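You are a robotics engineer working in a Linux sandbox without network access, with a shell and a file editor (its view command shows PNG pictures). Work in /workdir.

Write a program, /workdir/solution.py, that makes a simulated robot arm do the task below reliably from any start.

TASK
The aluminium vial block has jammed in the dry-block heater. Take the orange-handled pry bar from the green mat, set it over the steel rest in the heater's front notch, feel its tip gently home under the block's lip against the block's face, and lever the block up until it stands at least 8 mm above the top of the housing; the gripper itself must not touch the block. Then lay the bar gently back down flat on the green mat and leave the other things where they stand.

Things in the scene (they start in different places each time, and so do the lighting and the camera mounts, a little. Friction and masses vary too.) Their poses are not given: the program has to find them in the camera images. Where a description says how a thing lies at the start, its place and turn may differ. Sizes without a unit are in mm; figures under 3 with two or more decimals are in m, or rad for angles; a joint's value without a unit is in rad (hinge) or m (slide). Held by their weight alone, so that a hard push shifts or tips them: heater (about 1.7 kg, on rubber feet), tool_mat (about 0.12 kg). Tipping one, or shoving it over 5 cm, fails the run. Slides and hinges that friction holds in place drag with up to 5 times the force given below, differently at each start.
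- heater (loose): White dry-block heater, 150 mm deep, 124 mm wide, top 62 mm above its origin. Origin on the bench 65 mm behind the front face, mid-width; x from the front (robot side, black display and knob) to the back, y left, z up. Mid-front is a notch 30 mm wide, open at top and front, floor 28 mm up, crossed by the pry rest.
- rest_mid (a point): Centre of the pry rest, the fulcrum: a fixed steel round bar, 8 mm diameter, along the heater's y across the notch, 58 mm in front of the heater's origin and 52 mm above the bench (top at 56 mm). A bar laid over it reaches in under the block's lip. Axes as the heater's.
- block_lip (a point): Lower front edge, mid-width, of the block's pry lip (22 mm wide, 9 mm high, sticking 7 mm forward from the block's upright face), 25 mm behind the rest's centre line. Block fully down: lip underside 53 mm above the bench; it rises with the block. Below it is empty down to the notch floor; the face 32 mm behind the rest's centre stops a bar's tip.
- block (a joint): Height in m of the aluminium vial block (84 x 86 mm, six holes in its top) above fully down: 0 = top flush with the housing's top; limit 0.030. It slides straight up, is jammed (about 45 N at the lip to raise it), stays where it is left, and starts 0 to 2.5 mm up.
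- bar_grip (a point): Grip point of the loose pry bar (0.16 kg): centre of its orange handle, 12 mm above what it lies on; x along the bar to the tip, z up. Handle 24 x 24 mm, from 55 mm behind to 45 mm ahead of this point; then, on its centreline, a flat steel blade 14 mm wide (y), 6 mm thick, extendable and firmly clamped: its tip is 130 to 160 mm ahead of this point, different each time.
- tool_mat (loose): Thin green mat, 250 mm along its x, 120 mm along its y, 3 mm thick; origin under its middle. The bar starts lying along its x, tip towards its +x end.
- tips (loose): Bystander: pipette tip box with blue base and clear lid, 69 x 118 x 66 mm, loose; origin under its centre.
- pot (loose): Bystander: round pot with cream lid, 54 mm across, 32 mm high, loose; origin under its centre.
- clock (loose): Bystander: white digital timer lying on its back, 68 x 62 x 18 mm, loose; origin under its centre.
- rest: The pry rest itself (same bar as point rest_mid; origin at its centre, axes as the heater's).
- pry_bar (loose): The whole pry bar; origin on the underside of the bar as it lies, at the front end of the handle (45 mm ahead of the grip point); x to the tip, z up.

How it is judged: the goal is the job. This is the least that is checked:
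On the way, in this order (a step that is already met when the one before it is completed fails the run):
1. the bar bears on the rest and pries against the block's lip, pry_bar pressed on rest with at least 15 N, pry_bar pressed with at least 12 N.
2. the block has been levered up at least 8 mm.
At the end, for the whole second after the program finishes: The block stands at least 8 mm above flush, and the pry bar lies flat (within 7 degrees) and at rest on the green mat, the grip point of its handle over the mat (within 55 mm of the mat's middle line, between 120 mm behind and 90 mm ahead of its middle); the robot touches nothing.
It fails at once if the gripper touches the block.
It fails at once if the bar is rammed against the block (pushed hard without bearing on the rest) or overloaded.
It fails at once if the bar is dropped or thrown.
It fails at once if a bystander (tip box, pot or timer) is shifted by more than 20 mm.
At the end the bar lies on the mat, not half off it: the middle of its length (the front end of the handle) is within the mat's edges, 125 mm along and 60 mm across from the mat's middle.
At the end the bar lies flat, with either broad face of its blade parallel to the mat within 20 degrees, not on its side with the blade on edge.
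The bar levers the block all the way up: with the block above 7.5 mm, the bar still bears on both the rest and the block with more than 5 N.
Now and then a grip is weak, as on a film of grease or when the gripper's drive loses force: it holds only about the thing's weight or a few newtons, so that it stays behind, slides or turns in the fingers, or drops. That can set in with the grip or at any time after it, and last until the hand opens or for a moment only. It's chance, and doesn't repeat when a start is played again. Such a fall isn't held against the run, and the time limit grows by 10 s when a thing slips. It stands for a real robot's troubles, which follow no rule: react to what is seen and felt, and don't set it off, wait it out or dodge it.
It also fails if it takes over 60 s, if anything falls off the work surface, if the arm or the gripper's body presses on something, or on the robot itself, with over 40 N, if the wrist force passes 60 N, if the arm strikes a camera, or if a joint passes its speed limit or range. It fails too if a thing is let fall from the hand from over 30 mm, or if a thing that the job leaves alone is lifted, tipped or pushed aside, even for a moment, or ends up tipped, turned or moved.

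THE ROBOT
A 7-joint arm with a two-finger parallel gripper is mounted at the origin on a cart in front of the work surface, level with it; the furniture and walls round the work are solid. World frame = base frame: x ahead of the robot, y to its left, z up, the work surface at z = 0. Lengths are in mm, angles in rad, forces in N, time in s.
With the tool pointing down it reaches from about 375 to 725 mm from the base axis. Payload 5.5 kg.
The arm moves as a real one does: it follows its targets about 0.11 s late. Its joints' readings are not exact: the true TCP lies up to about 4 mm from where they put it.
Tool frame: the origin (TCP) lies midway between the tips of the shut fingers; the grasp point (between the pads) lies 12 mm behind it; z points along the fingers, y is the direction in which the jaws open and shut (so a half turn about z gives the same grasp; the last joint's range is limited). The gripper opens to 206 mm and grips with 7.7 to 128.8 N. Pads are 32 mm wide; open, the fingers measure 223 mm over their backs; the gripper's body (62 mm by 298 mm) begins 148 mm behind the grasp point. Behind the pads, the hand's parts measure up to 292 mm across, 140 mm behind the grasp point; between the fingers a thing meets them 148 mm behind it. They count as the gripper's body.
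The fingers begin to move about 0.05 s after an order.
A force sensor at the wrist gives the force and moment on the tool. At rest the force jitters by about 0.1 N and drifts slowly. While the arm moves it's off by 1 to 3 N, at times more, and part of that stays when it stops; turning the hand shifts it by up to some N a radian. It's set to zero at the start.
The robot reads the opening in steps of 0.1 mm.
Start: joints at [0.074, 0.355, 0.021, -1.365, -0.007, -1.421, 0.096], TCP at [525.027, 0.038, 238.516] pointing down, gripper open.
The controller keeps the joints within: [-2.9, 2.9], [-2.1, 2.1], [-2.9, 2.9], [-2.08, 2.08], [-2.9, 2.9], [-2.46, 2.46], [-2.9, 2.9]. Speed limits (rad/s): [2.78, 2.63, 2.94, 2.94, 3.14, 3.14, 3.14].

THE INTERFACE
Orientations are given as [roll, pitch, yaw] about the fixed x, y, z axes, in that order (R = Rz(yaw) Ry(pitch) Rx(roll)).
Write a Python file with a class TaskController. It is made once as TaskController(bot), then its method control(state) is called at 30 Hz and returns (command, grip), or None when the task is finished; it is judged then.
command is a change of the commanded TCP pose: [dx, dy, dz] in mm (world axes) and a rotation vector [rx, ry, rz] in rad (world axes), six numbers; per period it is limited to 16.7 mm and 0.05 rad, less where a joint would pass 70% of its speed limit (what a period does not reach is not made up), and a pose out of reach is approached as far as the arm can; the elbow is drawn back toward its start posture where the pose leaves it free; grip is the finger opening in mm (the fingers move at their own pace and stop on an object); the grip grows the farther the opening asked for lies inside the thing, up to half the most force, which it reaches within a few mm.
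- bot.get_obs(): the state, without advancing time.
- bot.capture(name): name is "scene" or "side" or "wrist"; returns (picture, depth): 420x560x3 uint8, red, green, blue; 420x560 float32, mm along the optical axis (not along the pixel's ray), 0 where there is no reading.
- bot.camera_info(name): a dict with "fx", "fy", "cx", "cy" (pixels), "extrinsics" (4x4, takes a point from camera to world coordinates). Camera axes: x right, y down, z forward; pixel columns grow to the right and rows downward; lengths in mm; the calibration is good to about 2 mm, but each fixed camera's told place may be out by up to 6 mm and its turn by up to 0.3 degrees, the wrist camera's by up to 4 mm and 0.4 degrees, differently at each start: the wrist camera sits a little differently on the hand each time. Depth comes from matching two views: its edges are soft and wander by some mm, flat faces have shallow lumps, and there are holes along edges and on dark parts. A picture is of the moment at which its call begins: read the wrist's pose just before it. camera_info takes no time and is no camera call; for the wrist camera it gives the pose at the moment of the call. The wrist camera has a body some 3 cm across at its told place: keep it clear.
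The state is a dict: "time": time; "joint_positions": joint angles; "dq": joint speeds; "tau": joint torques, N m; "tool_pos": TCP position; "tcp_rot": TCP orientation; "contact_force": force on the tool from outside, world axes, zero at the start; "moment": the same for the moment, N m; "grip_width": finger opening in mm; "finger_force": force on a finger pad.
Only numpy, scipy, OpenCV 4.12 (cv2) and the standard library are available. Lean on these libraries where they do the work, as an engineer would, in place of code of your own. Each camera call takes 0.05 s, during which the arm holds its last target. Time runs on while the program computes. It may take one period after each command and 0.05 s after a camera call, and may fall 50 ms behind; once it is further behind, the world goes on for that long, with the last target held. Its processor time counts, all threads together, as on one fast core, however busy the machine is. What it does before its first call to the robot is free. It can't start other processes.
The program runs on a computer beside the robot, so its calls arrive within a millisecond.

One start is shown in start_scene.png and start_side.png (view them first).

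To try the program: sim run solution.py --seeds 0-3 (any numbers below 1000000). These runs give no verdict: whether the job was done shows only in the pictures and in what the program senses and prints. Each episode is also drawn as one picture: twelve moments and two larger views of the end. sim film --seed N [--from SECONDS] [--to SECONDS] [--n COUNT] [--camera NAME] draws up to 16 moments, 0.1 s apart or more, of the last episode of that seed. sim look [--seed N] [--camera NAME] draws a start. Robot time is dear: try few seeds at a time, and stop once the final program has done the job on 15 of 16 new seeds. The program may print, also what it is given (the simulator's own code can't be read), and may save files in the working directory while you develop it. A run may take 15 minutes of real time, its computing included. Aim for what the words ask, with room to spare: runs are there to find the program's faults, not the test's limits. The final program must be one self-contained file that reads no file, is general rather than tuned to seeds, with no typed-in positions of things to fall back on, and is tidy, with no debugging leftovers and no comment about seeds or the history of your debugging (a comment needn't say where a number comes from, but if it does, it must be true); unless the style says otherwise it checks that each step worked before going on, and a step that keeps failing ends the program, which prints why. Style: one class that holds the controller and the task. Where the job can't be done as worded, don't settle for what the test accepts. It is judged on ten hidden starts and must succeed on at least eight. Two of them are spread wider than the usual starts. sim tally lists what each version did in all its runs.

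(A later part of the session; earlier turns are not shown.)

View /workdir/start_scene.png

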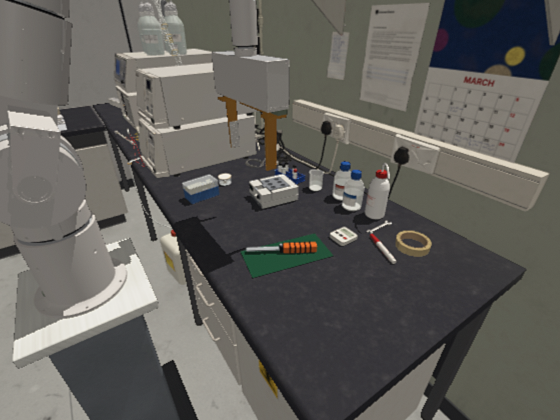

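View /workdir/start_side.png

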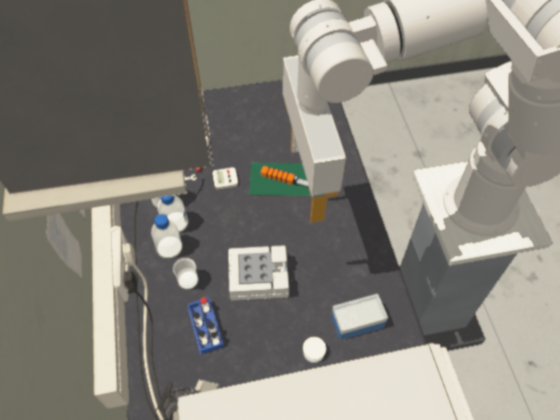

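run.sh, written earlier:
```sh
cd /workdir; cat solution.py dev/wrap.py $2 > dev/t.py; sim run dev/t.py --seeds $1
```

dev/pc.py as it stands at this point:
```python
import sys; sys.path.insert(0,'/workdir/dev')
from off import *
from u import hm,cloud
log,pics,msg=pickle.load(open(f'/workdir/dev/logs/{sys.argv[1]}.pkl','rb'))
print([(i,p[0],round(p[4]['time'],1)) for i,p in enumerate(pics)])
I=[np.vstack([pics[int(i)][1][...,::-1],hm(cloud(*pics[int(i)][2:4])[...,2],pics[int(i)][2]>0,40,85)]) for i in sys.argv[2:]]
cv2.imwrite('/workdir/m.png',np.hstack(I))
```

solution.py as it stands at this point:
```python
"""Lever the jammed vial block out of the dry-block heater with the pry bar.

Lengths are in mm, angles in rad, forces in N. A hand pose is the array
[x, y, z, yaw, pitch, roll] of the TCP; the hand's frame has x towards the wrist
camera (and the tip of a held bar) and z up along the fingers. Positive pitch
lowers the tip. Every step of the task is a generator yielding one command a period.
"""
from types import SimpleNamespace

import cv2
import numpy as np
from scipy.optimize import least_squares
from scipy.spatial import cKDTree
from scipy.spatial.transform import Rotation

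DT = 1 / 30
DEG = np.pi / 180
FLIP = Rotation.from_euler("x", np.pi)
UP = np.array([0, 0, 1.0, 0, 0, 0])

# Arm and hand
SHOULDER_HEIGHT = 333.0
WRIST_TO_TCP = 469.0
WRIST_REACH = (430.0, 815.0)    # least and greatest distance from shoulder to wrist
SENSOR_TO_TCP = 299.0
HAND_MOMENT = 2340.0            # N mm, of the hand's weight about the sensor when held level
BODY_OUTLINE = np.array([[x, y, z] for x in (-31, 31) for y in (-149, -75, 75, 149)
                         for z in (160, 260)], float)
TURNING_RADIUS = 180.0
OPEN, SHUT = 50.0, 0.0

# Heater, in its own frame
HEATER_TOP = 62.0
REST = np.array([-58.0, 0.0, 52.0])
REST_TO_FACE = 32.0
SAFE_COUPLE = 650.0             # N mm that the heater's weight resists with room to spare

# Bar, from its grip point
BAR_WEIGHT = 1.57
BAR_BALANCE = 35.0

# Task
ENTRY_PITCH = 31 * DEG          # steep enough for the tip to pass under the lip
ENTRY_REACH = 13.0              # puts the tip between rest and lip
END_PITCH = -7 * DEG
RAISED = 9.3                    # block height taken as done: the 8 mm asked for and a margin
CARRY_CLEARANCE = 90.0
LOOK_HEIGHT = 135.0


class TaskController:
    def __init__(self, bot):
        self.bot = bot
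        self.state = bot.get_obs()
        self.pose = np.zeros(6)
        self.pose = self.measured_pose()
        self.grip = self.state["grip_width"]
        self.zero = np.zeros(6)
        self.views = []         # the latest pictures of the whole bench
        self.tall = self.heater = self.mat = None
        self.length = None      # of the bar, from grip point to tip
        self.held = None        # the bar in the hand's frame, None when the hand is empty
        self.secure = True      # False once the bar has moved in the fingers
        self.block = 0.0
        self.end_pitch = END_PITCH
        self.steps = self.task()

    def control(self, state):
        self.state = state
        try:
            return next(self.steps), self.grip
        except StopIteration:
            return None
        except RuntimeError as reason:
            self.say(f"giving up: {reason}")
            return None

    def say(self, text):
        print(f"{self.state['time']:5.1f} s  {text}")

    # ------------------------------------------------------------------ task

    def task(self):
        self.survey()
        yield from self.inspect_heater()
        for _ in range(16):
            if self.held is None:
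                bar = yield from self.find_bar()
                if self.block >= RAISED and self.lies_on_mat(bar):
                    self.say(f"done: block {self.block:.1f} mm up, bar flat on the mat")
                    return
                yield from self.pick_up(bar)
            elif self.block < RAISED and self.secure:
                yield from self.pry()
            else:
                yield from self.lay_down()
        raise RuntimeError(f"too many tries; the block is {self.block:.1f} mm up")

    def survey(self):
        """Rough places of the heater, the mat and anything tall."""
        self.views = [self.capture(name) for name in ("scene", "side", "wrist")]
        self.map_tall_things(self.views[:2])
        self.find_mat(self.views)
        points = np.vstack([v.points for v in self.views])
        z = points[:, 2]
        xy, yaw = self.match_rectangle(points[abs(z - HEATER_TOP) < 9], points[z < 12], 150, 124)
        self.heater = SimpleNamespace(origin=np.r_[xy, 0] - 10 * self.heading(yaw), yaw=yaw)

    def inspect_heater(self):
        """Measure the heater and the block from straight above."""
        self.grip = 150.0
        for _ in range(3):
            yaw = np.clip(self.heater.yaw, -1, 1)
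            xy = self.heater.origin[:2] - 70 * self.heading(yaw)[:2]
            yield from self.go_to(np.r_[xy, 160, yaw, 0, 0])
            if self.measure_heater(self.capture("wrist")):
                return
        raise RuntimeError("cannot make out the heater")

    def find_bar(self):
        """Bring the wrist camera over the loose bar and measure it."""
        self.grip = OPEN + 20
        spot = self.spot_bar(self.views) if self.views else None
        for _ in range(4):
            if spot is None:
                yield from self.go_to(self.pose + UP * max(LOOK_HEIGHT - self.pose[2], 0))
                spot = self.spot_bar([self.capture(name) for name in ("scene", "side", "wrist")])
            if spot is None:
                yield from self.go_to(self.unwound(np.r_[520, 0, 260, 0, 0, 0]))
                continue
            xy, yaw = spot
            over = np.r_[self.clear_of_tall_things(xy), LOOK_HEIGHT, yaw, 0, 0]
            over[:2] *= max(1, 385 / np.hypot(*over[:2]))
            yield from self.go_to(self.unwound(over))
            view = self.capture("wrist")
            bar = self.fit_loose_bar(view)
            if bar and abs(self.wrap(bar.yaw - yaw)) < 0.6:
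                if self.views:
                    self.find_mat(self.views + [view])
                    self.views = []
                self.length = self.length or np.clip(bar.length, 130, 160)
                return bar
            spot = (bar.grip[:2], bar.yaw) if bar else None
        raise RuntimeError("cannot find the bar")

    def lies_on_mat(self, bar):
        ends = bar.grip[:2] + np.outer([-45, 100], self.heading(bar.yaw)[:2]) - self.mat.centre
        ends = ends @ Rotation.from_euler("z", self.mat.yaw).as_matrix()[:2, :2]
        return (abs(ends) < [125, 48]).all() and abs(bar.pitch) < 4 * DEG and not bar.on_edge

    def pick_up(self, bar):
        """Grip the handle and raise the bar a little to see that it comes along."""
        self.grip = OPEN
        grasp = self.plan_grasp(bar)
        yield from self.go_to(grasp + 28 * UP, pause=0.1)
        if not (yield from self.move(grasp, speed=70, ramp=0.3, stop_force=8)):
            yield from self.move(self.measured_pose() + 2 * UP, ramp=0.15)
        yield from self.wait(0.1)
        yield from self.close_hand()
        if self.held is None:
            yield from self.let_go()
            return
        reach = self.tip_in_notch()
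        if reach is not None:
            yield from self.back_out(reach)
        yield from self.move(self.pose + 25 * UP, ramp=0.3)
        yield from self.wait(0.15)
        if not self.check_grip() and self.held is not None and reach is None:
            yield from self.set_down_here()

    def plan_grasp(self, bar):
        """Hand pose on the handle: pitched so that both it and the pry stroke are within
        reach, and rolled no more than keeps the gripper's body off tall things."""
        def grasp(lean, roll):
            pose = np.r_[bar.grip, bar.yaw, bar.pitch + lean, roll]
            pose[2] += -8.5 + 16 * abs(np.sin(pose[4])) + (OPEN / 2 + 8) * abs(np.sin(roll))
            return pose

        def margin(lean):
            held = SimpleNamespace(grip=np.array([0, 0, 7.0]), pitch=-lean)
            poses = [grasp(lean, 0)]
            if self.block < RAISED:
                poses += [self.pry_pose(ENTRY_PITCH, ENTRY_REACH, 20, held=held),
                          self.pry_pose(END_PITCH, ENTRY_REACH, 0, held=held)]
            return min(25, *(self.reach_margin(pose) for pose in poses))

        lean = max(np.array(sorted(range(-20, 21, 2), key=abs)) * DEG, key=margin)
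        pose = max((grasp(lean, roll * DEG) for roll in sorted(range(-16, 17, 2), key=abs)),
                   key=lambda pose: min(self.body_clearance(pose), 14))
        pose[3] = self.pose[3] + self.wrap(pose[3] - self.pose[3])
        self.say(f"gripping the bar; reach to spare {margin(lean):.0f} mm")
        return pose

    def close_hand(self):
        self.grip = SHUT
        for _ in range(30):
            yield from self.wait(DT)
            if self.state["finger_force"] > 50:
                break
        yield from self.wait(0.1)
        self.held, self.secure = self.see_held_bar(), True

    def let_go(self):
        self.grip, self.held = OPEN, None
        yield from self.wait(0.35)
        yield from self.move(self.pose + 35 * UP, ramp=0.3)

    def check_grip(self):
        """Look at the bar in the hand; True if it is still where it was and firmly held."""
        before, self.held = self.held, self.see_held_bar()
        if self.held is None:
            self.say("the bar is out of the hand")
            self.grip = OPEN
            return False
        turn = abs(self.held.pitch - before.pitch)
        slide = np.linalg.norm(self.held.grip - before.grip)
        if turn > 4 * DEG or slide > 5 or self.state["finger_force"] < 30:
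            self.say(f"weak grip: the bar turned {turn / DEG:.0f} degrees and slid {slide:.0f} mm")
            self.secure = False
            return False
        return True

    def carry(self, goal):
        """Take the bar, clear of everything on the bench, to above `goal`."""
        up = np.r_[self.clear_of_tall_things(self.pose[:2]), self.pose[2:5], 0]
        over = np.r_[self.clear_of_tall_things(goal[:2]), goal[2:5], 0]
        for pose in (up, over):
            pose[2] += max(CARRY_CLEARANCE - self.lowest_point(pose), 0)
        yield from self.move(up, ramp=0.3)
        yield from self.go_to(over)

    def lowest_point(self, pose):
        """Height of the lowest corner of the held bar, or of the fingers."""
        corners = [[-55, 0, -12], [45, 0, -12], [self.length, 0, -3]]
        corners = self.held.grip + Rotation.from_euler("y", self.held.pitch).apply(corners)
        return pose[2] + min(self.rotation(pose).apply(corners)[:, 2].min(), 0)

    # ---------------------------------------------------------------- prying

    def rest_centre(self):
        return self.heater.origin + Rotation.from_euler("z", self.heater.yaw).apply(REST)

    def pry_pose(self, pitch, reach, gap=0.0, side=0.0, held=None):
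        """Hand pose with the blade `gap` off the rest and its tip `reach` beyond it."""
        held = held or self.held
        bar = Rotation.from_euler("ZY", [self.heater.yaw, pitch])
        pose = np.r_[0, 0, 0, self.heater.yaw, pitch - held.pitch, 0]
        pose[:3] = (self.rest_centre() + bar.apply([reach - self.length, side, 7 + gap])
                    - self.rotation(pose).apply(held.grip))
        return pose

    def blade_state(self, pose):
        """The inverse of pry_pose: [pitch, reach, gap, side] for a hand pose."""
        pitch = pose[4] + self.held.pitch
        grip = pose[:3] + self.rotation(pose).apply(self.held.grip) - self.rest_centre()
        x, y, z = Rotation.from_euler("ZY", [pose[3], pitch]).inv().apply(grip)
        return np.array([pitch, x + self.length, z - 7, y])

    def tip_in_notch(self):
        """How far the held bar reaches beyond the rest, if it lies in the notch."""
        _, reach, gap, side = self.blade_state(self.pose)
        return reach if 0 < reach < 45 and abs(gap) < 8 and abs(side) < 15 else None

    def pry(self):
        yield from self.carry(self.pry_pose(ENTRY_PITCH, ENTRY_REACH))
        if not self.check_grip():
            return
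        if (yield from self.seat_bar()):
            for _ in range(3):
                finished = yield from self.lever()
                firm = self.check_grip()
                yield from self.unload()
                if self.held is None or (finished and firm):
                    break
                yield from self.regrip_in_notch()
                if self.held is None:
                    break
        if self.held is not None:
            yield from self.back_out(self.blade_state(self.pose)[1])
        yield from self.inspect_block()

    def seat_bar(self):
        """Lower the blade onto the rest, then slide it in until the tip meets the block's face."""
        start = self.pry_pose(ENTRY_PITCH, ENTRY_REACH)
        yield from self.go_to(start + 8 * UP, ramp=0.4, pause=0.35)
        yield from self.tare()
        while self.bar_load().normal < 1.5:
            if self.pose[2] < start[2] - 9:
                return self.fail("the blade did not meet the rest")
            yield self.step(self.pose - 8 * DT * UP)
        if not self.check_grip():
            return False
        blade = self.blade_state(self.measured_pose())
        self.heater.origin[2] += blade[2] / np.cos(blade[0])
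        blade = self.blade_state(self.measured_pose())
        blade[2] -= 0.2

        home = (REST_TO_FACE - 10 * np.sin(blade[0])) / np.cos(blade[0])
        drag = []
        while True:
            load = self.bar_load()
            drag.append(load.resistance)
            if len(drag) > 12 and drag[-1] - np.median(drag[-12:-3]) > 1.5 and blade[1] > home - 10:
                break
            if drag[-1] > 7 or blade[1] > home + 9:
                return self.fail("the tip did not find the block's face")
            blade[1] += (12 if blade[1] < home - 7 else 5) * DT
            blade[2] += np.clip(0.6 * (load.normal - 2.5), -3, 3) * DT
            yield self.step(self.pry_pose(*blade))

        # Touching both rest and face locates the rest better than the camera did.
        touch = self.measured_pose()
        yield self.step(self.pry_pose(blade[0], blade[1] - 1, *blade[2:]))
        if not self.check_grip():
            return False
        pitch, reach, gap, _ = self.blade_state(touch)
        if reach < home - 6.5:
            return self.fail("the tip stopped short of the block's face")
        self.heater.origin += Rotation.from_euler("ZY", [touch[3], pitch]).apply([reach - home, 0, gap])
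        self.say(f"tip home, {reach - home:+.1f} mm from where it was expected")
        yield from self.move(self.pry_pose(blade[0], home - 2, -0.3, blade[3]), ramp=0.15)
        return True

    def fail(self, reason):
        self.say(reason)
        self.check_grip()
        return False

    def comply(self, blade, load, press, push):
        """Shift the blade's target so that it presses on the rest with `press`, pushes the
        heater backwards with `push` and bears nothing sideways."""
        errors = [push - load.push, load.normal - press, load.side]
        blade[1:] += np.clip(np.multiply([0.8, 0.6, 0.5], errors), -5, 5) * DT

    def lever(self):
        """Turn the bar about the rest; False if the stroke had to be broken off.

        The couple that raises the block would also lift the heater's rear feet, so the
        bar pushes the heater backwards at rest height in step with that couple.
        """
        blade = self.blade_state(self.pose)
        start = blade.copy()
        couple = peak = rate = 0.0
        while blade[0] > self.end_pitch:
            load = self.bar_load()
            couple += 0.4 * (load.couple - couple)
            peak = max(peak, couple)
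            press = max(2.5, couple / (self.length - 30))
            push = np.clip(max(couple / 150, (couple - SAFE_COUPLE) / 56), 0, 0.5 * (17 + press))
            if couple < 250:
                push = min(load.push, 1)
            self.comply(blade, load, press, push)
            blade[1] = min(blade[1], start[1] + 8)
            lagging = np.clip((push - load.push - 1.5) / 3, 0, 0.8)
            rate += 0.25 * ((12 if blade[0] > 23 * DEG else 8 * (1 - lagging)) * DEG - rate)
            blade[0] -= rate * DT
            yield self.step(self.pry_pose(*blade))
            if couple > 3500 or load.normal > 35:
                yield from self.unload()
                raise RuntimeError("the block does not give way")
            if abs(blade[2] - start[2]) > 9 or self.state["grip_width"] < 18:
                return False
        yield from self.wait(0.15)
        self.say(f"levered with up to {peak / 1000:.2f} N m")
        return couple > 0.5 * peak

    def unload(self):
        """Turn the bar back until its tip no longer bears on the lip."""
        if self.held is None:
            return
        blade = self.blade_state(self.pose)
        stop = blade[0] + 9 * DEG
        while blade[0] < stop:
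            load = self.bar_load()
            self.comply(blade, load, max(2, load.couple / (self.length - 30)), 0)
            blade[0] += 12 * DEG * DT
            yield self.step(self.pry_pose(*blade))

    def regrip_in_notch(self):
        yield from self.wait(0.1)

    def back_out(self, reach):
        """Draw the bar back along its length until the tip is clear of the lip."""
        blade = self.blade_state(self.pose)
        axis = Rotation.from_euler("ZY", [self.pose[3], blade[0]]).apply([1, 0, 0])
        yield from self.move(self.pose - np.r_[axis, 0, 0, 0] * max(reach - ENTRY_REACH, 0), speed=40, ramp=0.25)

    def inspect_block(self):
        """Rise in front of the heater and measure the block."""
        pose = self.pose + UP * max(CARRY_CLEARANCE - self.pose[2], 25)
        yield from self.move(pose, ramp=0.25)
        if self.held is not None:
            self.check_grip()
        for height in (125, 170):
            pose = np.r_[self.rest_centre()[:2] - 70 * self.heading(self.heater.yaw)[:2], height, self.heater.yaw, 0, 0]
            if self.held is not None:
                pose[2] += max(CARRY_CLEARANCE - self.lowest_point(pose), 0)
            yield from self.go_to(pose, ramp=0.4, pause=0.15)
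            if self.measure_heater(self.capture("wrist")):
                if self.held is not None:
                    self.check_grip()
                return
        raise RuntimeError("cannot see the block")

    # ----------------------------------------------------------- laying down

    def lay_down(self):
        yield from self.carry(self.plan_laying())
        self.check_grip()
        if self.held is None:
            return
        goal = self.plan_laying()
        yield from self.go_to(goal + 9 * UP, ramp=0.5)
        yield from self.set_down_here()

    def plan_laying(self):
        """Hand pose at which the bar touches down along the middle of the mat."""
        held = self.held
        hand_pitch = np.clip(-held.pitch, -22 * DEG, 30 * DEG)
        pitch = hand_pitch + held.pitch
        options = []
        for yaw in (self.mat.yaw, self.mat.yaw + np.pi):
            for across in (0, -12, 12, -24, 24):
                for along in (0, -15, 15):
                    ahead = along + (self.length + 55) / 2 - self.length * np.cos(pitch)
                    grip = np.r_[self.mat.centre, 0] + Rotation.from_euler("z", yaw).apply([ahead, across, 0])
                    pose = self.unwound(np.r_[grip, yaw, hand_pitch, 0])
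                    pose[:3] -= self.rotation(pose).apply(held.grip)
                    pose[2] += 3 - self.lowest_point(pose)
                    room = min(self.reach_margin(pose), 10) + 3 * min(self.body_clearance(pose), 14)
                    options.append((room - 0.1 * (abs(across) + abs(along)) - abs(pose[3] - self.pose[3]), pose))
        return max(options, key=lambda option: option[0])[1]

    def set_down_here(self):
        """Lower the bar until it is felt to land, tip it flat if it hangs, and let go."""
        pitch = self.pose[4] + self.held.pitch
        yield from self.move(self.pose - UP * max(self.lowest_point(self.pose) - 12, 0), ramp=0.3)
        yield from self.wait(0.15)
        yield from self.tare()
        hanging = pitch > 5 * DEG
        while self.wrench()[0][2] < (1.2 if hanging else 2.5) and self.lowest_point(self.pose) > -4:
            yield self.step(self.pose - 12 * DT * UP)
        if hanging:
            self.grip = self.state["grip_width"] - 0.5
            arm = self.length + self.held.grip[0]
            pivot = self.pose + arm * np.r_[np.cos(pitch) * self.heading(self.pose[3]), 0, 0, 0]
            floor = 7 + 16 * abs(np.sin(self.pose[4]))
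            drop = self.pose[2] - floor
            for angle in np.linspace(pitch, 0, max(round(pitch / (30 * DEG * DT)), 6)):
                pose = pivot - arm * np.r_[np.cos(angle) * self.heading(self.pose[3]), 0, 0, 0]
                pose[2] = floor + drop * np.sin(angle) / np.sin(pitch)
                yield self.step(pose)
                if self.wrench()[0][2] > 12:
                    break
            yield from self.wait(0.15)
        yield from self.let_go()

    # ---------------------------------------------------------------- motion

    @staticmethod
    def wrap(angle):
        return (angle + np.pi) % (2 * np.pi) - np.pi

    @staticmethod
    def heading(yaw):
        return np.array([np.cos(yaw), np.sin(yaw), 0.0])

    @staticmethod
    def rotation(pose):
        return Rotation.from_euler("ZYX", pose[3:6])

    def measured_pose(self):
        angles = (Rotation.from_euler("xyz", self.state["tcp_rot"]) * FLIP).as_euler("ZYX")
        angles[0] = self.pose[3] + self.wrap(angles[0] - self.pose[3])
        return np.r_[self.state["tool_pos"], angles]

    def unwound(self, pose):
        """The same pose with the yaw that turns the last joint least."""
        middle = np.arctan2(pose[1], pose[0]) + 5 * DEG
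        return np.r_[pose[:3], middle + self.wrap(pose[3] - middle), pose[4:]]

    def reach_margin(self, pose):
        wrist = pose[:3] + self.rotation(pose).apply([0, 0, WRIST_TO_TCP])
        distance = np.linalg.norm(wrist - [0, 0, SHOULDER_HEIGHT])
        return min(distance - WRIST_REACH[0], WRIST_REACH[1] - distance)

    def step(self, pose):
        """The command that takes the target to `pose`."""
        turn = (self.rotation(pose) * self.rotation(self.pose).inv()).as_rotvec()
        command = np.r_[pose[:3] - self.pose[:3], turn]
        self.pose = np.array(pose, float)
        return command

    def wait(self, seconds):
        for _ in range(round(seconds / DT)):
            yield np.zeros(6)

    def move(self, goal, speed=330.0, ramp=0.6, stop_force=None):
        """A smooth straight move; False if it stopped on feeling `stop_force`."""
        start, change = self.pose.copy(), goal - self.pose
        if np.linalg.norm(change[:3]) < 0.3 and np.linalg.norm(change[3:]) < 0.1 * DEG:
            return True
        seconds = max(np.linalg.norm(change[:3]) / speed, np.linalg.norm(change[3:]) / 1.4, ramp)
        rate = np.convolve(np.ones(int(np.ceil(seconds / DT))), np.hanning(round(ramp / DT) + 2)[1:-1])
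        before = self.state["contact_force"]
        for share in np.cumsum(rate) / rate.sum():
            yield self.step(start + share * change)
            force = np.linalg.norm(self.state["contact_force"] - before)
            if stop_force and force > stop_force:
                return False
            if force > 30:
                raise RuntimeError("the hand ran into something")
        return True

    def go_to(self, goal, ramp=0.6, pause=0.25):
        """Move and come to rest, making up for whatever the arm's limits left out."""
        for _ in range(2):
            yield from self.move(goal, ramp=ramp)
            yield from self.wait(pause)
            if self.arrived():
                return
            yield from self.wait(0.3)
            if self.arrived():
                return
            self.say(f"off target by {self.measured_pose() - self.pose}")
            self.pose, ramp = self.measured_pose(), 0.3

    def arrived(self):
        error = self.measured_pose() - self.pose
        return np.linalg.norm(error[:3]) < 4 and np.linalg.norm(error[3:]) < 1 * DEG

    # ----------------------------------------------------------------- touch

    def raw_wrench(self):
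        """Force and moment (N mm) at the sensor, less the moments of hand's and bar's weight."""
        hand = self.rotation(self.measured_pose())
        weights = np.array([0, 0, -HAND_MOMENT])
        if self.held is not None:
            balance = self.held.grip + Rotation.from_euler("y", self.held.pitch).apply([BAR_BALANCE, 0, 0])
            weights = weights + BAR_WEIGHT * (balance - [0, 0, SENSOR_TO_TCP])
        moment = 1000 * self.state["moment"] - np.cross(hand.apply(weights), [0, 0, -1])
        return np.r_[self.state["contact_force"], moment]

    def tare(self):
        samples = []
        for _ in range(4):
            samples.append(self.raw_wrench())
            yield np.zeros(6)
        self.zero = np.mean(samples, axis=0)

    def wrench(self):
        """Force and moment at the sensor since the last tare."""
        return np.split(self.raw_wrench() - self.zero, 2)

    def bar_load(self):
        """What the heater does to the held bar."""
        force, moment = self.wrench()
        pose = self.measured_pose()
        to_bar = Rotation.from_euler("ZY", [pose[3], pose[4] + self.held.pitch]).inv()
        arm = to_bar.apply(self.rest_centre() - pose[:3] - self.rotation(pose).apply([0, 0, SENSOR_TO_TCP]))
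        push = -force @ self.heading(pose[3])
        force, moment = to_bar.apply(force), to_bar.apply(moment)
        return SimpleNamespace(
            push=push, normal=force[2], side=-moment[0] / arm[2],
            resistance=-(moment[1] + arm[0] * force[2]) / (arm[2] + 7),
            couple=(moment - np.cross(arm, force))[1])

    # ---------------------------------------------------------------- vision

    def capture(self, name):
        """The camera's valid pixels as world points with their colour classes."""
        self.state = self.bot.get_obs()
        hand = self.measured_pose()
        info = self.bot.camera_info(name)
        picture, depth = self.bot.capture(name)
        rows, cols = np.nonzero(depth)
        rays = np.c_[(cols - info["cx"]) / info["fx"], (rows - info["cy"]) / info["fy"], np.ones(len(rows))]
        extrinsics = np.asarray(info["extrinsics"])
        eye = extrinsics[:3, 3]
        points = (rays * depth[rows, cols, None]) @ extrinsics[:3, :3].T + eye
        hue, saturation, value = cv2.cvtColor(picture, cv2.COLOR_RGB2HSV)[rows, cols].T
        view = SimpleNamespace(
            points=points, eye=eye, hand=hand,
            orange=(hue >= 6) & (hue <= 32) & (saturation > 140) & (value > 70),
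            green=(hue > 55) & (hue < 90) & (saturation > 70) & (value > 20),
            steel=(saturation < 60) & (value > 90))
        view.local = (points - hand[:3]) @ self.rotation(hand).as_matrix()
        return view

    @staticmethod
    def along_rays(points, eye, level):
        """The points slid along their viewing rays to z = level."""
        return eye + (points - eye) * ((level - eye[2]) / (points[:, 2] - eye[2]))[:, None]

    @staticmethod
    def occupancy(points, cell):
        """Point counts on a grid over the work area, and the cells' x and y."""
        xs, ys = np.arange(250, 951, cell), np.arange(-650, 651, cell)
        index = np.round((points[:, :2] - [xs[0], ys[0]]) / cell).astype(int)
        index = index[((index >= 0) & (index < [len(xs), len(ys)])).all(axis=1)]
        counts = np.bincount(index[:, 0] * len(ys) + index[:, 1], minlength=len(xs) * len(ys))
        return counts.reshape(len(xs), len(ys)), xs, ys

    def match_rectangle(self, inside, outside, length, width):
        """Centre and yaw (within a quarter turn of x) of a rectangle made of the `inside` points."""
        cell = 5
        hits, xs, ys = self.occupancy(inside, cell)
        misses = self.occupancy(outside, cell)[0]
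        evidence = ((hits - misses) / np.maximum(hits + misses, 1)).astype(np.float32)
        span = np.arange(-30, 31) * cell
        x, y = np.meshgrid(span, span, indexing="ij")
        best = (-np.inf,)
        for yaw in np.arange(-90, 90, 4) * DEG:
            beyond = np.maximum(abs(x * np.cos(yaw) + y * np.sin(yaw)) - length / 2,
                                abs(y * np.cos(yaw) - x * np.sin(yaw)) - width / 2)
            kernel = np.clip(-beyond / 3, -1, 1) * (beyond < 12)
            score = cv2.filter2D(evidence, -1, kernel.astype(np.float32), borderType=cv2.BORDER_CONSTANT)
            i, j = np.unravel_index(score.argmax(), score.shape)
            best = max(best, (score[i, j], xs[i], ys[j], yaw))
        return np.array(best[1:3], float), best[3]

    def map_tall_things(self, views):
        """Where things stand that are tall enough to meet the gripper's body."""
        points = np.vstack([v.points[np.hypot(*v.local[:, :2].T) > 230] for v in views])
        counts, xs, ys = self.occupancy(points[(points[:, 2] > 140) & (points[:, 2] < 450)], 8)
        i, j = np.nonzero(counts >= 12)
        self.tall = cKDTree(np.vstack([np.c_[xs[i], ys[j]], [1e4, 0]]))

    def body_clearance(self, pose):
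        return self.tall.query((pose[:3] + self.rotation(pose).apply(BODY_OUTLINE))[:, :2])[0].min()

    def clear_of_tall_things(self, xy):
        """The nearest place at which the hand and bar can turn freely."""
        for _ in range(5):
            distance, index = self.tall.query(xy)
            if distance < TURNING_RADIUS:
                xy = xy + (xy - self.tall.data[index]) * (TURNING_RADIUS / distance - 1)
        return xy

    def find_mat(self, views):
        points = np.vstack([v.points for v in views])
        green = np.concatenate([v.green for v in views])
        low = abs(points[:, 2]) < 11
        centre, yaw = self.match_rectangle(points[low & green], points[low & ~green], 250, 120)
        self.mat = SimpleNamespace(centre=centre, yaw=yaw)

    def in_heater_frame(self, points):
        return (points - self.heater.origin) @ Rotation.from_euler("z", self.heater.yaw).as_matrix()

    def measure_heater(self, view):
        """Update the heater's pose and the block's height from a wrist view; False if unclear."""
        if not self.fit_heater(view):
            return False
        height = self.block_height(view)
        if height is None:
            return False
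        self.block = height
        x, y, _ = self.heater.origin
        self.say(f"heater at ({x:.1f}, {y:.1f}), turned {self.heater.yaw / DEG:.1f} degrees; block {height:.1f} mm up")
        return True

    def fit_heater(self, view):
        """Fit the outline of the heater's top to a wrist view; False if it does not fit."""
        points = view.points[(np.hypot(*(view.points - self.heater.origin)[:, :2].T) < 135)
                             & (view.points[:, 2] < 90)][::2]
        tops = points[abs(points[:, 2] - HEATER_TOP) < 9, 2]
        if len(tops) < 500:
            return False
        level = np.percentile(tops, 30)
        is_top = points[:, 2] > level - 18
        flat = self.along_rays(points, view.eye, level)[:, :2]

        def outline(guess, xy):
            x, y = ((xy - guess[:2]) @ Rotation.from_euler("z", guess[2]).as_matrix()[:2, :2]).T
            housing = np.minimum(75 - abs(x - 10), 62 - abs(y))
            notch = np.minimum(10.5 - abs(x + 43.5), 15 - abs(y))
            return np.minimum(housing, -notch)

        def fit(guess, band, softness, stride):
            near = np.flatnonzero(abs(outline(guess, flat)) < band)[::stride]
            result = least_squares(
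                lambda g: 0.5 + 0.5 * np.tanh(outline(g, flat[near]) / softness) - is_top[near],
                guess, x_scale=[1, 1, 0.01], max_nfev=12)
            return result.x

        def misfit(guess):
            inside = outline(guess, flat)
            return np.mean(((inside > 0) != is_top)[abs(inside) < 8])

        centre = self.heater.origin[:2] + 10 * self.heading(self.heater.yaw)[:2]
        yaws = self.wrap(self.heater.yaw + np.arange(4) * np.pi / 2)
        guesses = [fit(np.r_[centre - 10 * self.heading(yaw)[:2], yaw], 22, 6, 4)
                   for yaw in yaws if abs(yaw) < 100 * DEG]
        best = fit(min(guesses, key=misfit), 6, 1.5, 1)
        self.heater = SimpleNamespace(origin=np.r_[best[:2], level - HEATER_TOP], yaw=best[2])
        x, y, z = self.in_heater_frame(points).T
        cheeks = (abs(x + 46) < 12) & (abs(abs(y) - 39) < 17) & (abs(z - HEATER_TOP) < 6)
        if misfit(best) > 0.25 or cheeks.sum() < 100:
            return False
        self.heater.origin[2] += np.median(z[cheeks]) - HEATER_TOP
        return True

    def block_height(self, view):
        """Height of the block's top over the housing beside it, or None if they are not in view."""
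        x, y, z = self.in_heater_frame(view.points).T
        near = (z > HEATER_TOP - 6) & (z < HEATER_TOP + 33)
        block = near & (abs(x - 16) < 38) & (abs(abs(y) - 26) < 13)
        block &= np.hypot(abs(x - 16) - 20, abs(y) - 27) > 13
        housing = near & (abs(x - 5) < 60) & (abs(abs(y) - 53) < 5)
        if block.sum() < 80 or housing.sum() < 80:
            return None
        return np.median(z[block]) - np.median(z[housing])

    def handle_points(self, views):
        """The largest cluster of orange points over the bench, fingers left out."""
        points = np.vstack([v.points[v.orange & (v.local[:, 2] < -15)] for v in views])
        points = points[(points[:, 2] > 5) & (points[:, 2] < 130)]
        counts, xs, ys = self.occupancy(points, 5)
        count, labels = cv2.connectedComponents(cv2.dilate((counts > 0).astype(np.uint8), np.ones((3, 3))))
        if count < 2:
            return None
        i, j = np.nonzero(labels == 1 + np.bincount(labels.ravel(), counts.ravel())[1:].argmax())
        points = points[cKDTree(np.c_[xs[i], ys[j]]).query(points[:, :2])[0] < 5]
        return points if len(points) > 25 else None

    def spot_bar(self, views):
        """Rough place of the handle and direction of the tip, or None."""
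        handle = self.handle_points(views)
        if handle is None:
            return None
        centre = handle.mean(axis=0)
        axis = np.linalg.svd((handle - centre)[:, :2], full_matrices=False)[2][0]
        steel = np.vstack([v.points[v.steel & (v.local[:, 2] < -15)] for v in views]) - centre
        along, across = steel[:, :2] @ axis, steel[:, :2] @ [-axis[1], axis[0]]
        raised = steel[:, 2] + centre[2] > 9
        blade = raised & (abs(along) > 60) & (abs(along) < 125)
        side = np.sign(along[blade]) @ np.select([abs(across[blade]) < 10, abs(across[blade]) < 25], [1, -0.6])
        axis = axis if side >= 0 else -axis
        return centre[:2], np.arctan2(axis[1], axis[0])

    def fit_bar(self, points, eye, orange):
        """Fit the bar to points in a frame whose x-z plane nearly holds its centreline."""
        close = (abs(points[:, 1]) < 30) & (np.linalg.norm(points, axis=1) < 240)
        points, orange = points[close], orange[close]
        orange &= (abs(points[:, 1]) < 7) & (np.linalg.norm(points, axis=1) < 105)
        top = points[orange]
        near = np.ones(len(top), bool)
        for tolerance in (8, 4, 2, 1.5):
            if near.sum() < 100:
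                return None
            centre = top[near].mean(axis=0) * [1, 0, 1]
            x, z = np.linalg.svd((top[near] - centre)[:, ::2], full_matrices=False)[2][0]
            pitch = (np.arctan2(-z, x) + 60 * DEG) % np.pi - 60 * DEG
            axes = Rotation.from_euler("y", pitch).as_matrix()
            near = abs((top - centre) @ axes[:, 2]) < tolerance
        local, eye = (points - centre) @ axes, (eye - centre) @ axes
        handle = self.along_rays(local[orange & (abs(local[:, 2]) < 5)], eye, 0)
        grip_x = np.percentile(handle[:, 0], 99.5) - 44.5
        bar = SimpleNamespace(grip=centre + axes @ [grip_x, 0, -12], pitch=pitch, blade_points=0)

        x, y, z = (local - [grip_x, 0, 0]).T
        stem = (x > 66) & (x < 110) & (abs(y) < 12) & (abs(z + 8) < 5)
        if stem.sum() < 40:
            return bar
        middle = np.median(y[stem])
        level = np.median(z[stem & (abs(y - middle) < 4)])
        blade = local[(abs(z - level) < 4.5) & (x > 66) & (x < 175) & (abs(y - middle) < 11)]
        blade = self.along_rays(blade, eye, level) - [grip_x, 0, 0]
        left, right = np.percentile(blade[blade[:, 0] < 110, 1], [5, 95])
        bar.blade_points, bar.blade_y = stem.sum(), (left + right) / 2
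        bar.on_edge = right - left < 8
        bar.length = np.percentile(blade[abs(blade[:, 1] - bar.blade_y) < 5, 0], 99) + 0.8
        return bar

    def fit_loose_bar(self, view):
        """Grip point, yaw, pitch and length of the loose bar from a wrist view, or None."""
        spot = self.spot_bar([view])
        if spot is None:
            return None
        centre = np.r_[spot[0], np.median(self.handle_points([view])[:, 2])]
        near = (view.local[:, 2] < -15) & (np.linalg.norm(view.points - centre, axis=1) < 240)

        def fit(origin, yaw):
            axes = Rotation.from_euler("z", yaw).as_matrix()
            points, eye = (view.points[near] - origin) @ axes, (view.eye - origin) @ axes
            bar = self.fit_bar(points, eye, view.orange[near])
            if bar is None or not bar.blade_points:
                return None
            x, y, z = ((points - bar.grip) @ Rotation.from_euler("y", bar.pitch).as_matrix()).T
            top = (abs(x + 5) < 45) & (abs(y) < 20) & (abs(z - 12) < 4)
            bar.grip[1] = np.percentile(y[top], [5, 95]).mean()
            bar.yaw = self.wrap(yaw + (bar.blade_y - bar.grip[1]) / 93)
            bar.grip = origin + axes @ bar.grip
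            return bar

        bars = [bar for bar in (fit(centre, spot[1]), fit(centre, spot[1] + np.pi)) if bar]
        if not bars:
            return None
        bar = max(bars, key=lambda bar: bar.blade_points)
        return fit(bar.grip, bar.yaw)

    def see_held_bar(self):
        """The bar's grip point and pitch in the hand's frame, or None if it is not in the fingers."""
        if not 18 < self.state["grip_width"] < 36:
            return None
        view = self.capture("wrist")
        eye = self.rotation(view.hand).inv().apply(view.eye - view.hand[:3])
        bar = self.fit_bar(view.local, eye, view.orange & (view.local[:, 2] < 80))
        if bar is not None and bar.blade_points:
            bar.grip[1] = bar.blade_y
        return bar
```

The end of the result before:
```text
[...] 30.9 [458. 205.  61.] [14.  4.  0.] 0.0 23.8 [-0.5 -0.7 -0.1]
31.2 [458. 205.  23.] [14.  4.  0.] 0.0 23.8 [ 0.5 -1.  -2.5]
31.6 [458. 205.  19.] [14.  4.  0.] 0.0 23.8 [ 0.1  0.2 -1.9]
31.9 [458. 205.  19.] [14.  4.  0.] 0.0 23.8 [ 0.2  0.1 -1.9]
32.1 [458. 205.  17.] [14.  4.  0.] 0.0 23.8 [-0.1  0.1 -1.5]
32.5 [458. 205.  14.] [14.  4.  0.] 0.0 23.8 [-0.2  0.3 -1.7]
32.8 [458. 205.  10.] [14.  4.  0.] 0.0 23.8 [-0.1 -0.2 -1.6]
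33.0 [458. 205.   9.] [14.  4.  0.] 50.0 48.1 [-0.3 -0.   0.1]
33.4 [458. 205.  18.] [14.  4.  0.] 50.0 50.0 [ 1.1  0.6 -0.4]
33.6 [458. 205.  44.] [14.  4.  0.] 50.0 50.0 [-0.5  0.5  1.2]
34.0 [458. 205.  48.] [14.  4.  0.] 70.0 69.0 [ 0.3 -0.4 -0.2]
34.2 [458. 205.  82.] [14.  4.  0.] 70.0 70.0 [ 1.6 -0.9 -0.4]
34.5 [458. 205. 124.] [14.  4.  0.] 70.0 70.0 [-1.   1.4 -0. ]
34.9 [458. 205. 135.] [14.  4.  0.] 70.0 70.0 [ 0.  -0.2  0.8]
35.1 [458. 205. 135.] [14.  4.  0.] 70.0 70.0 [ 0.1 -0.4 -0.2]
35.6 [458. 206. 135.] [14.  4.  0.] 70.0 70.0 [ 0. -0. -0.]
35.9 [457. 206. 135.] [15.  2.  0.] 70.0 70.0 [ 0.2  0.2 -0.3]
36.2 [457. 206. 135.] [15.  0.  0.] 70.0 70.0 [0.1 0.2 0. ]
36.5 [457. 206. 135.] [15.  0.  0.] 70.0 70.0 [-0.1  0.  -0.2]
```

```bash
cd /workdir; cat > dev/ed.py <<'E'
import re
class Ed:
    def __init__(s): s.t=open('/workdir/solution.py').read()
    def r(s,a,b):
        assert s.t.count(a)==1,(s.t.count(a),a); s.t=s.t.replace(a,b)
    def f(s,name,new):
        m=re.search(r'    def %s\(.*?(?=\n    def |\n    @|\n    # ---|\Z)'%name,s.t,re.S); assert m,name
        s.t=s.t[:m.start()]+new.strip('\n')+'\n'+s.t[m.end():]
    def save(s): open('/workdir/solution.py','w').write(s.t)
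E
python3 - <<'E'
import sys; sys.path.insert(0,'/workdir/dev')
from ed import Ed
e=Ed()
e.r("SAFE_COUPLE = 650.0             # N mm that the heater's weight resists with room to spare",
"SAFE_COUPLE = 850.0             # N mm that the heater's weight alone resists\nHEATER_WEIGHT = 17.0\nFOOT_FRICTION = 0.31            # share of the load on its feet that it takes without sliding")
e.r("        self.block = 0.0\n        self.end_pitch = END_PITCH\n","        self.firm_hold = None   # the bar in the hand's frame when the fingers last closed\n        self.spot = None        # rough place and direction of the loose bar\n        self.block = 0.0\n        self.end_pitch = END_PITCH\n")
e.r("        self.find_mat(self.views)\n","        self.find_mat(self.views)\n        self.spot = self.spot_bar(self.views)\n")
e.r("""        self.grip = OPEN + 20
        spot = self.spot_bar(self.views) if self.views else None
""","""        self.grip = OPEN
        spot, self.spot = self.spot, None
""")
e.f('pick_up','''
    def pick_up(self, bar):
        """Grip the handle and raise the bar a little to see that it comes along."""
        grasp = self.plan_grasp(bar)
        yield from self.go_to(grasp + 28 * UP, pause=0.1)
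        if not (yield from self.move(grasp, speed=70, stop_force=8)):
            yield from self.move(self.measured_pose() + 2 * UP)
        yield from self.wait(0.1)
        yield from self.tare_for_bar()
        yield from self.close_hand()
        if self.held is None:
            yield from self.let_go()
            return
        in_notch = self.tip_in_notch()
        if in_notch:
            yield from self.back_out()
        yield from self.move(self.pose + 22 * UP)
        yield from self.wait(0.15)
        if not self.check_grip() and self.held is not None and not in_notch:
            yield from self.set_down_here()
''')
e.r("        self.held, self.secure = self.see_held_bar(), True","        self.held = self.firm_hold = self.see_held_bar(self.capture(\"wrist\"))\n        self.secure = True")
e.f('let_go','''
    def let_go(self):
        self.grip, self.held = OPEN, None
        self.spot = self.pose[:2].copy(), self.pose[3]
        yield from self.wait(0.3)
        yield from self.move(self.pose + 35 * UP)
''')
e.f('check_grip','''
    def check_grip(self, view=None):
        """Look at the bar in the hand; True if it is still where it was and firmly held."""
        bar = self.see_held_bar(view or self.capture("wrist"))
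        if bar is None:
            self.say("the bar is out of the hand")
            self.held = None
            return False
        turn = abs(bar.pitch - self.held.pitch)
        slide = np.linalg.norm(bar.grip - self.held.grip)
        force = self.state["finger_force"]
        if turn < 3 * DEG and slide < 4 and force > 30:
            return True
        self.say(f"weak grip ({force:.0f} N): the bar turned {turn / DEG:.0f} degrees and slid {slide:.0f} mm")
        self.held, self.secure = bar, False
        return False
''')
e.f('carry','''
    def carry(self, goal):
        """Take the bar, clear of everything on the bench, to above `goal`; False if it slips."""
        up = np.r_[self.clear_of_tall_things(self.pose[:2]), self.pose[2:5], 0]
        over = np.r_[self.clear_of_tall_things(goal[:2]), goal[2:5], 0]
        for pose in (up, over):
            pose[2] += max(CARRY_CLEARANCE - self.lowest_point(pose), 0)
        yield from self.move(up)
        before = self.held
        for count, command in enumerate(self.go_to(over)):
            yield command
            if count % 11 == 0 and not self.check_grip() and self.hangs_lower(before):
                yield from self.brake(command)
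                return False
        return self.check_grip() or not self.hangs_lower(before)

    def hangs_lower(self, before):
        """True if the bar is gone or has turned so far that it may no longer clear things."""
        return self.held is None or abs(self.held.pitch - before.pitch) > 6 * DEG
''')
e.f('tip_in_notch','''
    def tip_in_notch(self, least_reach=0):
        """True if the held bar lies over the rest and reaches at least so far beyond it."""
        _, reach, gap, side = self.blade_state(self.measured_pose())
        return least_reach < reach < 45 and abs(gap) < 8 and abs(side) < 15
''')
e.f('pry','''
    def pry(self):
        yield from self.carry(self.pry_pose(ENTRY_PITCH, ENTRY_REACH))
        if self.held is None or not self.secure:
            return
        seated = yield from self.seat_bar()
        levered = False
        for _ in range(3):
            if self.held is None or not self.tip_in_notch(27):
                break
            if not self.secure:
                yield from self.regrip_in_notch()
                seated = True
            elif seated and not levered:
                levered = yield from self.lever()
                yield from self.unload()
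                seated = False
        if self.held is not None:
            yield from self.back_out()
        yield from self.inspect_block()
        if levered and self.block < RAISED:
            self.end_pitch -= 4 * DEG
''')
e.r("start + 8 * UP, ramp=0.4, pause=0.35","start + 7 * UP, pause=0.3")
e.r("-0.3, blade[3]), ramp=0.15)","-0.3, blade[3]))")
e.f('lever','''
    def lever(self):
        """Turn the bar about the rest; False if the stroke had to be broken off.

        The couple that raises the block would also lift the heater's rear feet, so the bar
        pushes the heater backwards in step with that couple, short of making it slide.
        """
        blade = self.blade_state(self.pose)
        start = blade.copy()
        couple = peak = rate = 0.0
        count = 0
        while blade[0] > self.end_pitch:
            load = self.bar_load()
            couple += 0.3 * (load.couple - couple)
            peak = max(peak, couple)
            press = max(2.5, couple / (self.length - 30))
            wanted = max(couple / 200, (couple - SAFE_COUPLE) / 56)
            push = min(wanted, FOOT_FRICTION * (HEATER_WEIGHT + press))
            # Never yield to a heater that leans on the bar: that is what rights it.
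            push = min(load.push, 1) if couple < 250 else max(push, min(load.push, 15))
            self.comply(blade, load, press, push)
            blade[1] = min(blade[1], start[1] + 6)
            lagging = np.clip((push - load.push - 2) / 3, 0, 0.7)
            rate += 0.15 * ((13 if blade[0] > 22 * DEG else 8 * (1 - lagging)) * DEG - rate)
            blade[0] -= rate * DT
            yield self.step(self.pry_pose(*blade))
            count += 1
            if count % 18 == 0 or self.state["finger_force"] < 30:
                view = self.capture("wrist")
                if not self.check_grip(view):
                    return False
                if self.heater_tilt(view) > 5 * DEG:
                    self.say("the heater is starting to tip")
                    return False
            if couple > 3500 or load.normal > 35 or abs(blade[2] - start[2]) > 10:
                self.say("the bar does not bear as it should")
                return False
        yield from self.wait(0.15)
        self.say(f"levered with up to {peak / 1000:.2f} N m")
        return self.check_grip()
''')
e.f('unload','''
    def unload(self):
        """Turn the bar back until its tip hardly bears on the lip."""
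        if self.held is None:
            return
        blade = self.blade_state(self.pose)
        blade[1] -= 1.5
        rate = 0.0
        for _ in range(45):
            load = self.bar_load()
            if load.couple < 250:
                break
            self.comply(blade, load, max(4, load.couple / (self.length - 30)), 0)
            rate += 0.2 * (6 * DEG - rate)
            blade[0] += rate * DT
            yield self.step(self.pry_pose(*blade))
        self.check_grip()
''')
e.f('regrip_in_notch','''
    def regrip_in_notch(self):
        """Let the bar's own weight hook it under the lip, and take a fresh grip there."""
        blade = self.blade_state(self.pose)
        hooked = (20 - 2.3 * self.block) * DEG
        if blade[0] > hooked:
            yield from self.move(self.pry_pose(hooked, blade[1], 0, blade[3]))
            yield from self.wait(0.2)
            self.check_grip()
            if self.held is None:
                return
        blade = self.blade_state(self.measured_pose())
        self.grip, self.held = OPEN - 10, None
        yield from self.wait(0.4)
        bar = self.fit_bar_between_fingers(self.capture("wrist"))
        if bar is not None:
            self.held = bar
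            blade, self.held = self.blade_state(self.measured_pose()), None
        yield from self.go_to(self.pry_pose(*blade, held=self.firm_hold))
        yield from self.tare_for_bar()
        yield from self.close_hand()
        self.say("took a fresh grip")
''')
e.f('back_out','''
    def back_out(self):
        """Draw the bar back over the rest until its tip is clear of the lip."""
        blade = self.blade_state(self.pose)
        last_pitch = min(blade[0] + 3 * DEG, max(blade[0], ENTRY_PITCH))
        speed = 0.0
        while blade[1] > ENTRY_REACH:
            load = self.bar_load()
            speed += 0.15 * ((10 if load.couple > 250 else 35) - speed)
            blade[0] = min(blade[0] + 8 * DEG * DT, last_pitch)
            blade[1] -= speed * DT
            blade[2] += np.clip(0.8 * (load.normal - 2), -5, 5) * DT
            yield self.step(self.pry_pose(*blade))
''')
e.f('inspect_block','''
    def inspect_block(self):
        """Rise in front of the heater and measure the block."""
        yield from self.move(self.pose + UP * max(CARRY_CLEARANCE - self.pose[2], 25))
        for height in (125, 170):
            xy = self.rest_centre()[:2] - 70 * self.heading(self.heater.yaw)[:2]
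            pose = np.r_[xy, height, self.heater.yaw, 0, 0]
            if self.held is not None:
                self.check_grip()
            if self.held is not None:
                rise = max(CARRY_CLEARANCE - self.lowest_point(pose), 0)
                pose += rise * UP
                if rise > 15:
                    yield from self.move(np.r_[self.pose[:2], pose[2], self.pose[3:]])
            yield from self.go_to(pose, pause=0.15)
            if self.measure_heater(self.capture("wrist")):
                return
        raise RuntimeError("cannot see the block")
''')
e.f('lay_down','''
    def lay_down(self):
        if self.check_grip() or self.held is not None:
            if (yield from self.carry(self.plan_laying())):
                yield from self.go_to(self.plan_laying() + 8 * UP, pause=0.1)
                yield from self.set_down_here()
''')
e.r("""        pitch = self.pose[4] + self.held.pitch
        yield from self.move(self.pose - UP * max(self.lowest_point(self.pose) - 12, 0), ramp=0.3)
        yield from self.wait(0.15)
""","""        pitch = self.pose[4] + self.held.pitch
        yield from self.move(self.pose - UP * max(self.lowest_point(self.pose) - 11.2, 0))
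        yield from self.wait(0.15)
""")
e.r("speed=330.0, ramp=0.6, stop_force=None","speed=330.0, stop_force=None")
e.r("""        if np.linalg.norm(change[:3]) < 0.3 and np.linalg.norm(change[3:]) < 0.1 * DEG:
            return True
        seconds = max(np.linalg.norm(change[:3]) / speed, np.linalg.norm(change[3:]) / 1.4, ramp)
""","""        distance, turn = np.linalg.norm(change[:3]), np.linalg.norm(change[3:])
        if distance < 0.3 and turn < 0.1 * DEG:
            return True
        ramp = np.clip(np.sqrt((distance + 400 * turn) / 350), 0.15, 0.6)
        seconds = max(distance / speed, turn / 1.4, ramp)
""")
e.r("def go_to(self, goal, ramp=0.6, pause=0.25)","""def brake(self, command):
        \"\"\"Bring the move that last gave `command` smoothly to a halt.\"\"\"
        change = np.r_[command[:3], command[5], 0, 0]
        for share in np.linspace(1, 0, 8)[1:]:
            yield self.step(self.pose + share * change)

    def go_to(self, goal, pause=0.25)""")
e.r("self.move(goal, ramp=ramp)","self.move(goal)")
e.r("self.pose, ramp = self.measured_pose(), 0.3","self.pose = self.measured_pose()")
e.r("    def wrench(self):","""    def tare_for_bar(self):
        \"\"\"Tare the empty hand to what it will read once it carries the bar.\"\"\"
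        self.zero = self.raw_wrench() - [0, 0, BAR_WEIGHT, 0, 0, 0]

    def wrench(self):""")
e.t=e.t.replace("yield from self.tare_for_bar()","self.tare_for_bar()")
e.f('see_held_bar','''
    def fit_bar_between_fingers(self, view):
        """The bar's grip point and pitch in the hand's frame, or None if it is not there."""
        eye = self.rotation(view.hand).inv().apply(view.eye - view.hand[:3])
        bar = self.fit_bar(view.local, eye, view.orange & (view.local[:, 2] < 80))
        if bar is not None and bar.blade_points:
            bar.grip[1] = bar.blade_y
        return bar

    def see_held_bar(self, view):
        return self.fit_bar_between_fingers(view) if 18 < self.state["grip_width"] < 36 else None
''')
e.r("    def handle_points(",'''    def heater_tilt(self, view):
        """How far the heater's top is tipped forwards, from its front part; 0 if that is hidden."""
        x, y, z = self.in_heater_frame(view.points).T
        top = (abs(x + 42) < 14) & (abs(abs(y) - 39) < 17) & (abs(z - HEATER_TOP) < 6)
        if top.sum() < 1000 or np.ptp(x[top]) < 20:
            return 0.0
        return np.arctan(np.polyfit(x[top], z[top], 1)[0])

    def handle_points(''')
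e.save()
E
cat > dev/tilt.py <<'E'

_B2=TaskController
class TaskController(_B2):
    def heater_tilt(s,v):
        t=super().heater_tilt(v); l=s.bar_load(); b=s.blade_state(s.pose)
        print('      %.1f th %.1f r %.1f g %.1f s %.1f | M %.0f n %.1f push %.1f side %.1f tilt %.1f'%(s.state['time'],b[0]/DEG,*b[1:],l.couple,l.normal,l.push,l.side,t/DEG))
        return t
E
bash dev/run.sh 1-4 dev/tilt.py
```

```text
seed 1: ran (31.63 s, 0.47 s of it while the program computed)
  peaks (forces smoothed over 0.04 s; joint_speed as a share of its limit): {'wrist_N': 39.35, 'joint_speed': 0.29}
  printed:
      1.8 s  heater at (665.4, 49.3), turned 7.6 degrees; block 0.6 mm up
      3.9 s  gripping the bar; reach to spare 25 mm
     14.8 s  tip home, +0.4 mm from where it was expected
          15.7 th 25.3 r 29.3 g 1.1 s -0.1 | M -50 n 2.1 push -1.2 side 0.5 tilt -0.6
          16.3 th 18.6 r 29.3 g 0.6 s -0.1 | M -116 n 0.2 push 0.7 side -0.3 tilt -0.9
          17.0 th 13.9 r 29.5 g -1.1 s -1.1 | M 841 n 0.1 push -0.0 side -4.6 tilt -0.9
          17.6 th 10.1 r 29.9 g -1.8 s -2.2 | M 914 n 8.1 push 7.5 side -2.7 tilt -0.7
          18.3 th 5.4 r 30.0 g -2.1 s -2.9 | M 1071 n 8.9 push 7.2 side -1.7 tilt -0.9
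          18.9 th 0.6 r 30.0 g -2.1 s -3.4 | M 1072 n 8.3 push 6.5 side -1.7 tilt -1.0
          19.6 th -4.2 r 30.2 g -2.5 s -3.8 | M 1087 n 8.9 push 6.0 side -1.5 tilt -1.0
     20.1 s  levered with up to 1.25 N m
     23.4 s  heater at (665.3, 48.8), turned 7.7 degrees; block 10.5 mm up
     30.2 s  done: block 10.5 mm up, bar flat on the mat
    log 21893_430
seed 2: stopped at 51.74 s: the program stopped with an error, or used up its computing time (51.74 s, 0.36 s of it while the program computed)
  peaks (forces smoothed over 0.04 s; joint_speed as a share of its limit): {'wrist_N': 34.7, 'joint_speed': 0.49}
  printed:
    Traceback (most recent call last):
      File "/workdir/dev/t.py", line 914, in control
        _pk.dump((s._log,s._pics,s._msg),open(f'/workdir/dev/logs/{tag}.pkl','wb')); print('log',tag)
        ~~~~~~~~^^^^^^^^^^^^^^^^^^^^^^^^^^^^^^^^^^^^^^^^^^^^^^^^^^^^^^^^^^^^^^^^^^^
    OSError: [Errno 27] File too large
      1.8 s  heater at (577.4, -117.2), turned -38.3 degrees; block 2.1 mm up
      5.7 s  gripping the bar; reach to spare 25 mm
     17.2 s  the blade did not meet the rest
     17.2 s  weak grip (64 N): the bar turned 6 degrees and slid 3 mm
     19.5 s  heater at (577.0, -117.8), turned -37.9 degrees; block 2.0 mm up
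     25.9 s  gripping the bar; reach to spare 25 mm
     36.2 s  tip home, +0.9 mm from where it was expected
          37.2 th 25.5 r 29.3 g 0.2 s 0.2 | M 280 n 0.1 push -0.8 side 0.0 tilt -0.2
          37.8 th 18.6 r 29.1 g -0.7 s 0.1 | M 76 n 0.2 push -0.1 side 0.0 tilt -0.6
          38.5 th 13.6 r 28.9 g -1.7 s -0.1 | M 436 n -1.3 push -2.1 side -1.1 tilt -0.8
          39.1 th 9.6 r 30.2 g -2.3 s -0.2 | M 1276 n 7.2 push 2.9 side -0.1 tilt -0.8
          39.8 th 5.6 r 31.0 g -2.8 s -0.2 | M 1136 n 10.5 push 7.0 side -0.4 tilt -1.1
          40.4 th 0.9 r 31.2 g -2.9 s -0.4 | M 1265 n 9.2 push 5.8 side -0.8 tilt -1.0
          41.1 th -3.7 r 31.8 g -3.4 s -0.6 | M 1299 n 9.7 push 6.0 side -0.8 tilt -1.2
     41.7 s  levered with up to 1.46 N m
     45.3 s  heater at (577.0, -117.8), turned -38.5 degrees; block 10.7 mm up
     51.7 s  done: block 10.7 mm up, bar flat on the mat
seed 3: ran (34.78 s, 0.41 s of it while the program computed)
  peaks (forces smoothed over 0.04 s; joint_speed as a share of its limit): {'wrist_N': 13.64, 'joint_speed': 0.43}
  printed:
      1.8 s  heater at (674.1, -13.4), turned -19.0 degrees; block 1.8 mm up
      5.2 s  gripping the bar; reach to spare 25 mm
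     17.9 s  tip home, +0.2 mm from where it was expected
          18.9 th 25.5 r 29.3 g -0.1 s 0.1 | M -50 n 1.1 push -0.4 side -0.1 tilt -0.7
          19.5 th 18.6 r 29.2 g -0.5 s -0.0 | M 302 n 0.8 push -1.4 side -0.5 tilt -0.5
          20.2 th 14.3 r 30.2 g -0.6 s -1.0 | M 403 n 3.1 push -1.8 side -4.5 tilt -0.7
          20.8 th 10.6 r 30.8 g -0.1 s -2.3 | M 1226 n 9.5 push 3.6 side -4.0 tilt -0.6
          21.5 th 6.4 r 31.7 g -0.1 s -3.6 | M 1240 n 10.7 push 4.3 side -5.3 tilt -0.5
          22.1 th 2.2 r 32.6 g -0.0 s -5.0 | M 1427 n 10.4 push 4.8 side -3.8 tilt -0.5
          22.8 th -1.9 r 33.4 g -0.1 s -5.8 | M 1415 n 10.4 push 6.0 side -1.9 tilt -0.5
          23.4 th -6.1 r 33.9 g -0.4 s -6.2 | M 1536 n 11.3 push 8.0 side -1.2 tilt -0.7
     23.7 s  levered with up to 1.60 N m
     27.2 s  heater at (674.3, -13.8), turned -18.5 degrees; block 10.9 mm up
     33.4 s  done: block 10.9 mm up, bar flat on the mat
    log 21902_432
seed 4: ran (34.28 s, 0.42 s of it while the program computed)
  peaks (forces smoothed over 0.04 s; joint_speed as a share of its limit): {'wrist_N': 15.51, 'joint_speed': 0.41}
  printed:
      1.8 s  heater at (663.5, -66.6), turned -9.1 degrees; block 0.6 mm up
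      4.9 s  gripping the bar; reach to spare 25 mm
     17.1 s  tip home, -0.5 mm from where it was expected
          18.0 th 25.5 r 29.6 g 1.5 s 0.1 | M 124 n 2.9 push -1.7 side 0.4 tilt -0.8
          18.7 th 18.6 r 29.6 g 1.1 s 0.1 | M -136 n 0.1 push 0.5 side -0.3 tilt -0.5
          19.3 th 14.2 r 30.3 g -0.7 s -1.0 | M 1212 n 0.6 push -1.1 side -4.6 tilt -0.6
          20.0 th 10.4 r 30.7 g -1.1 s -2.2 | M 1103 n 8.6 push 6.6 side -2.9 tilt -0.6
          20.6 th 5.8 r 30.9 g -1.4 s -2.8 | M 1229 n 9.9 push 6.5 side -1.8 tilt -0.5
          21.3 th 1.1 r 31.0 g -1.4 s -3.4 | M 1119 n 9.3 push 6.0 side -1.8 tilt -0.8
          21.9 th -3.6 r 31.2 g -1.6 s -3.9 | M 1158 n 10.0 push 6.3 side -1.7 tilt -0.5
     22.6 s  levered with up to 1.47 N m
     25.9 s  heater at (663.2, -66.2), turned -9.3 degrees; block 10.6 mm up
     32.9 s  done: block 10.6 mm up, bar flat on the mat
    log 21899_431
seed 1 drawn, picture: /workdir/pics/film_11_1.png
seed 2 drawn, picture: /workdir/pics/film_11_2.png
seed 3 drawn, picture: /workdir/pics/film_11_3.png
seed 4 drawn, picture: /workdir/pics/film_11_4.png
4 run
```

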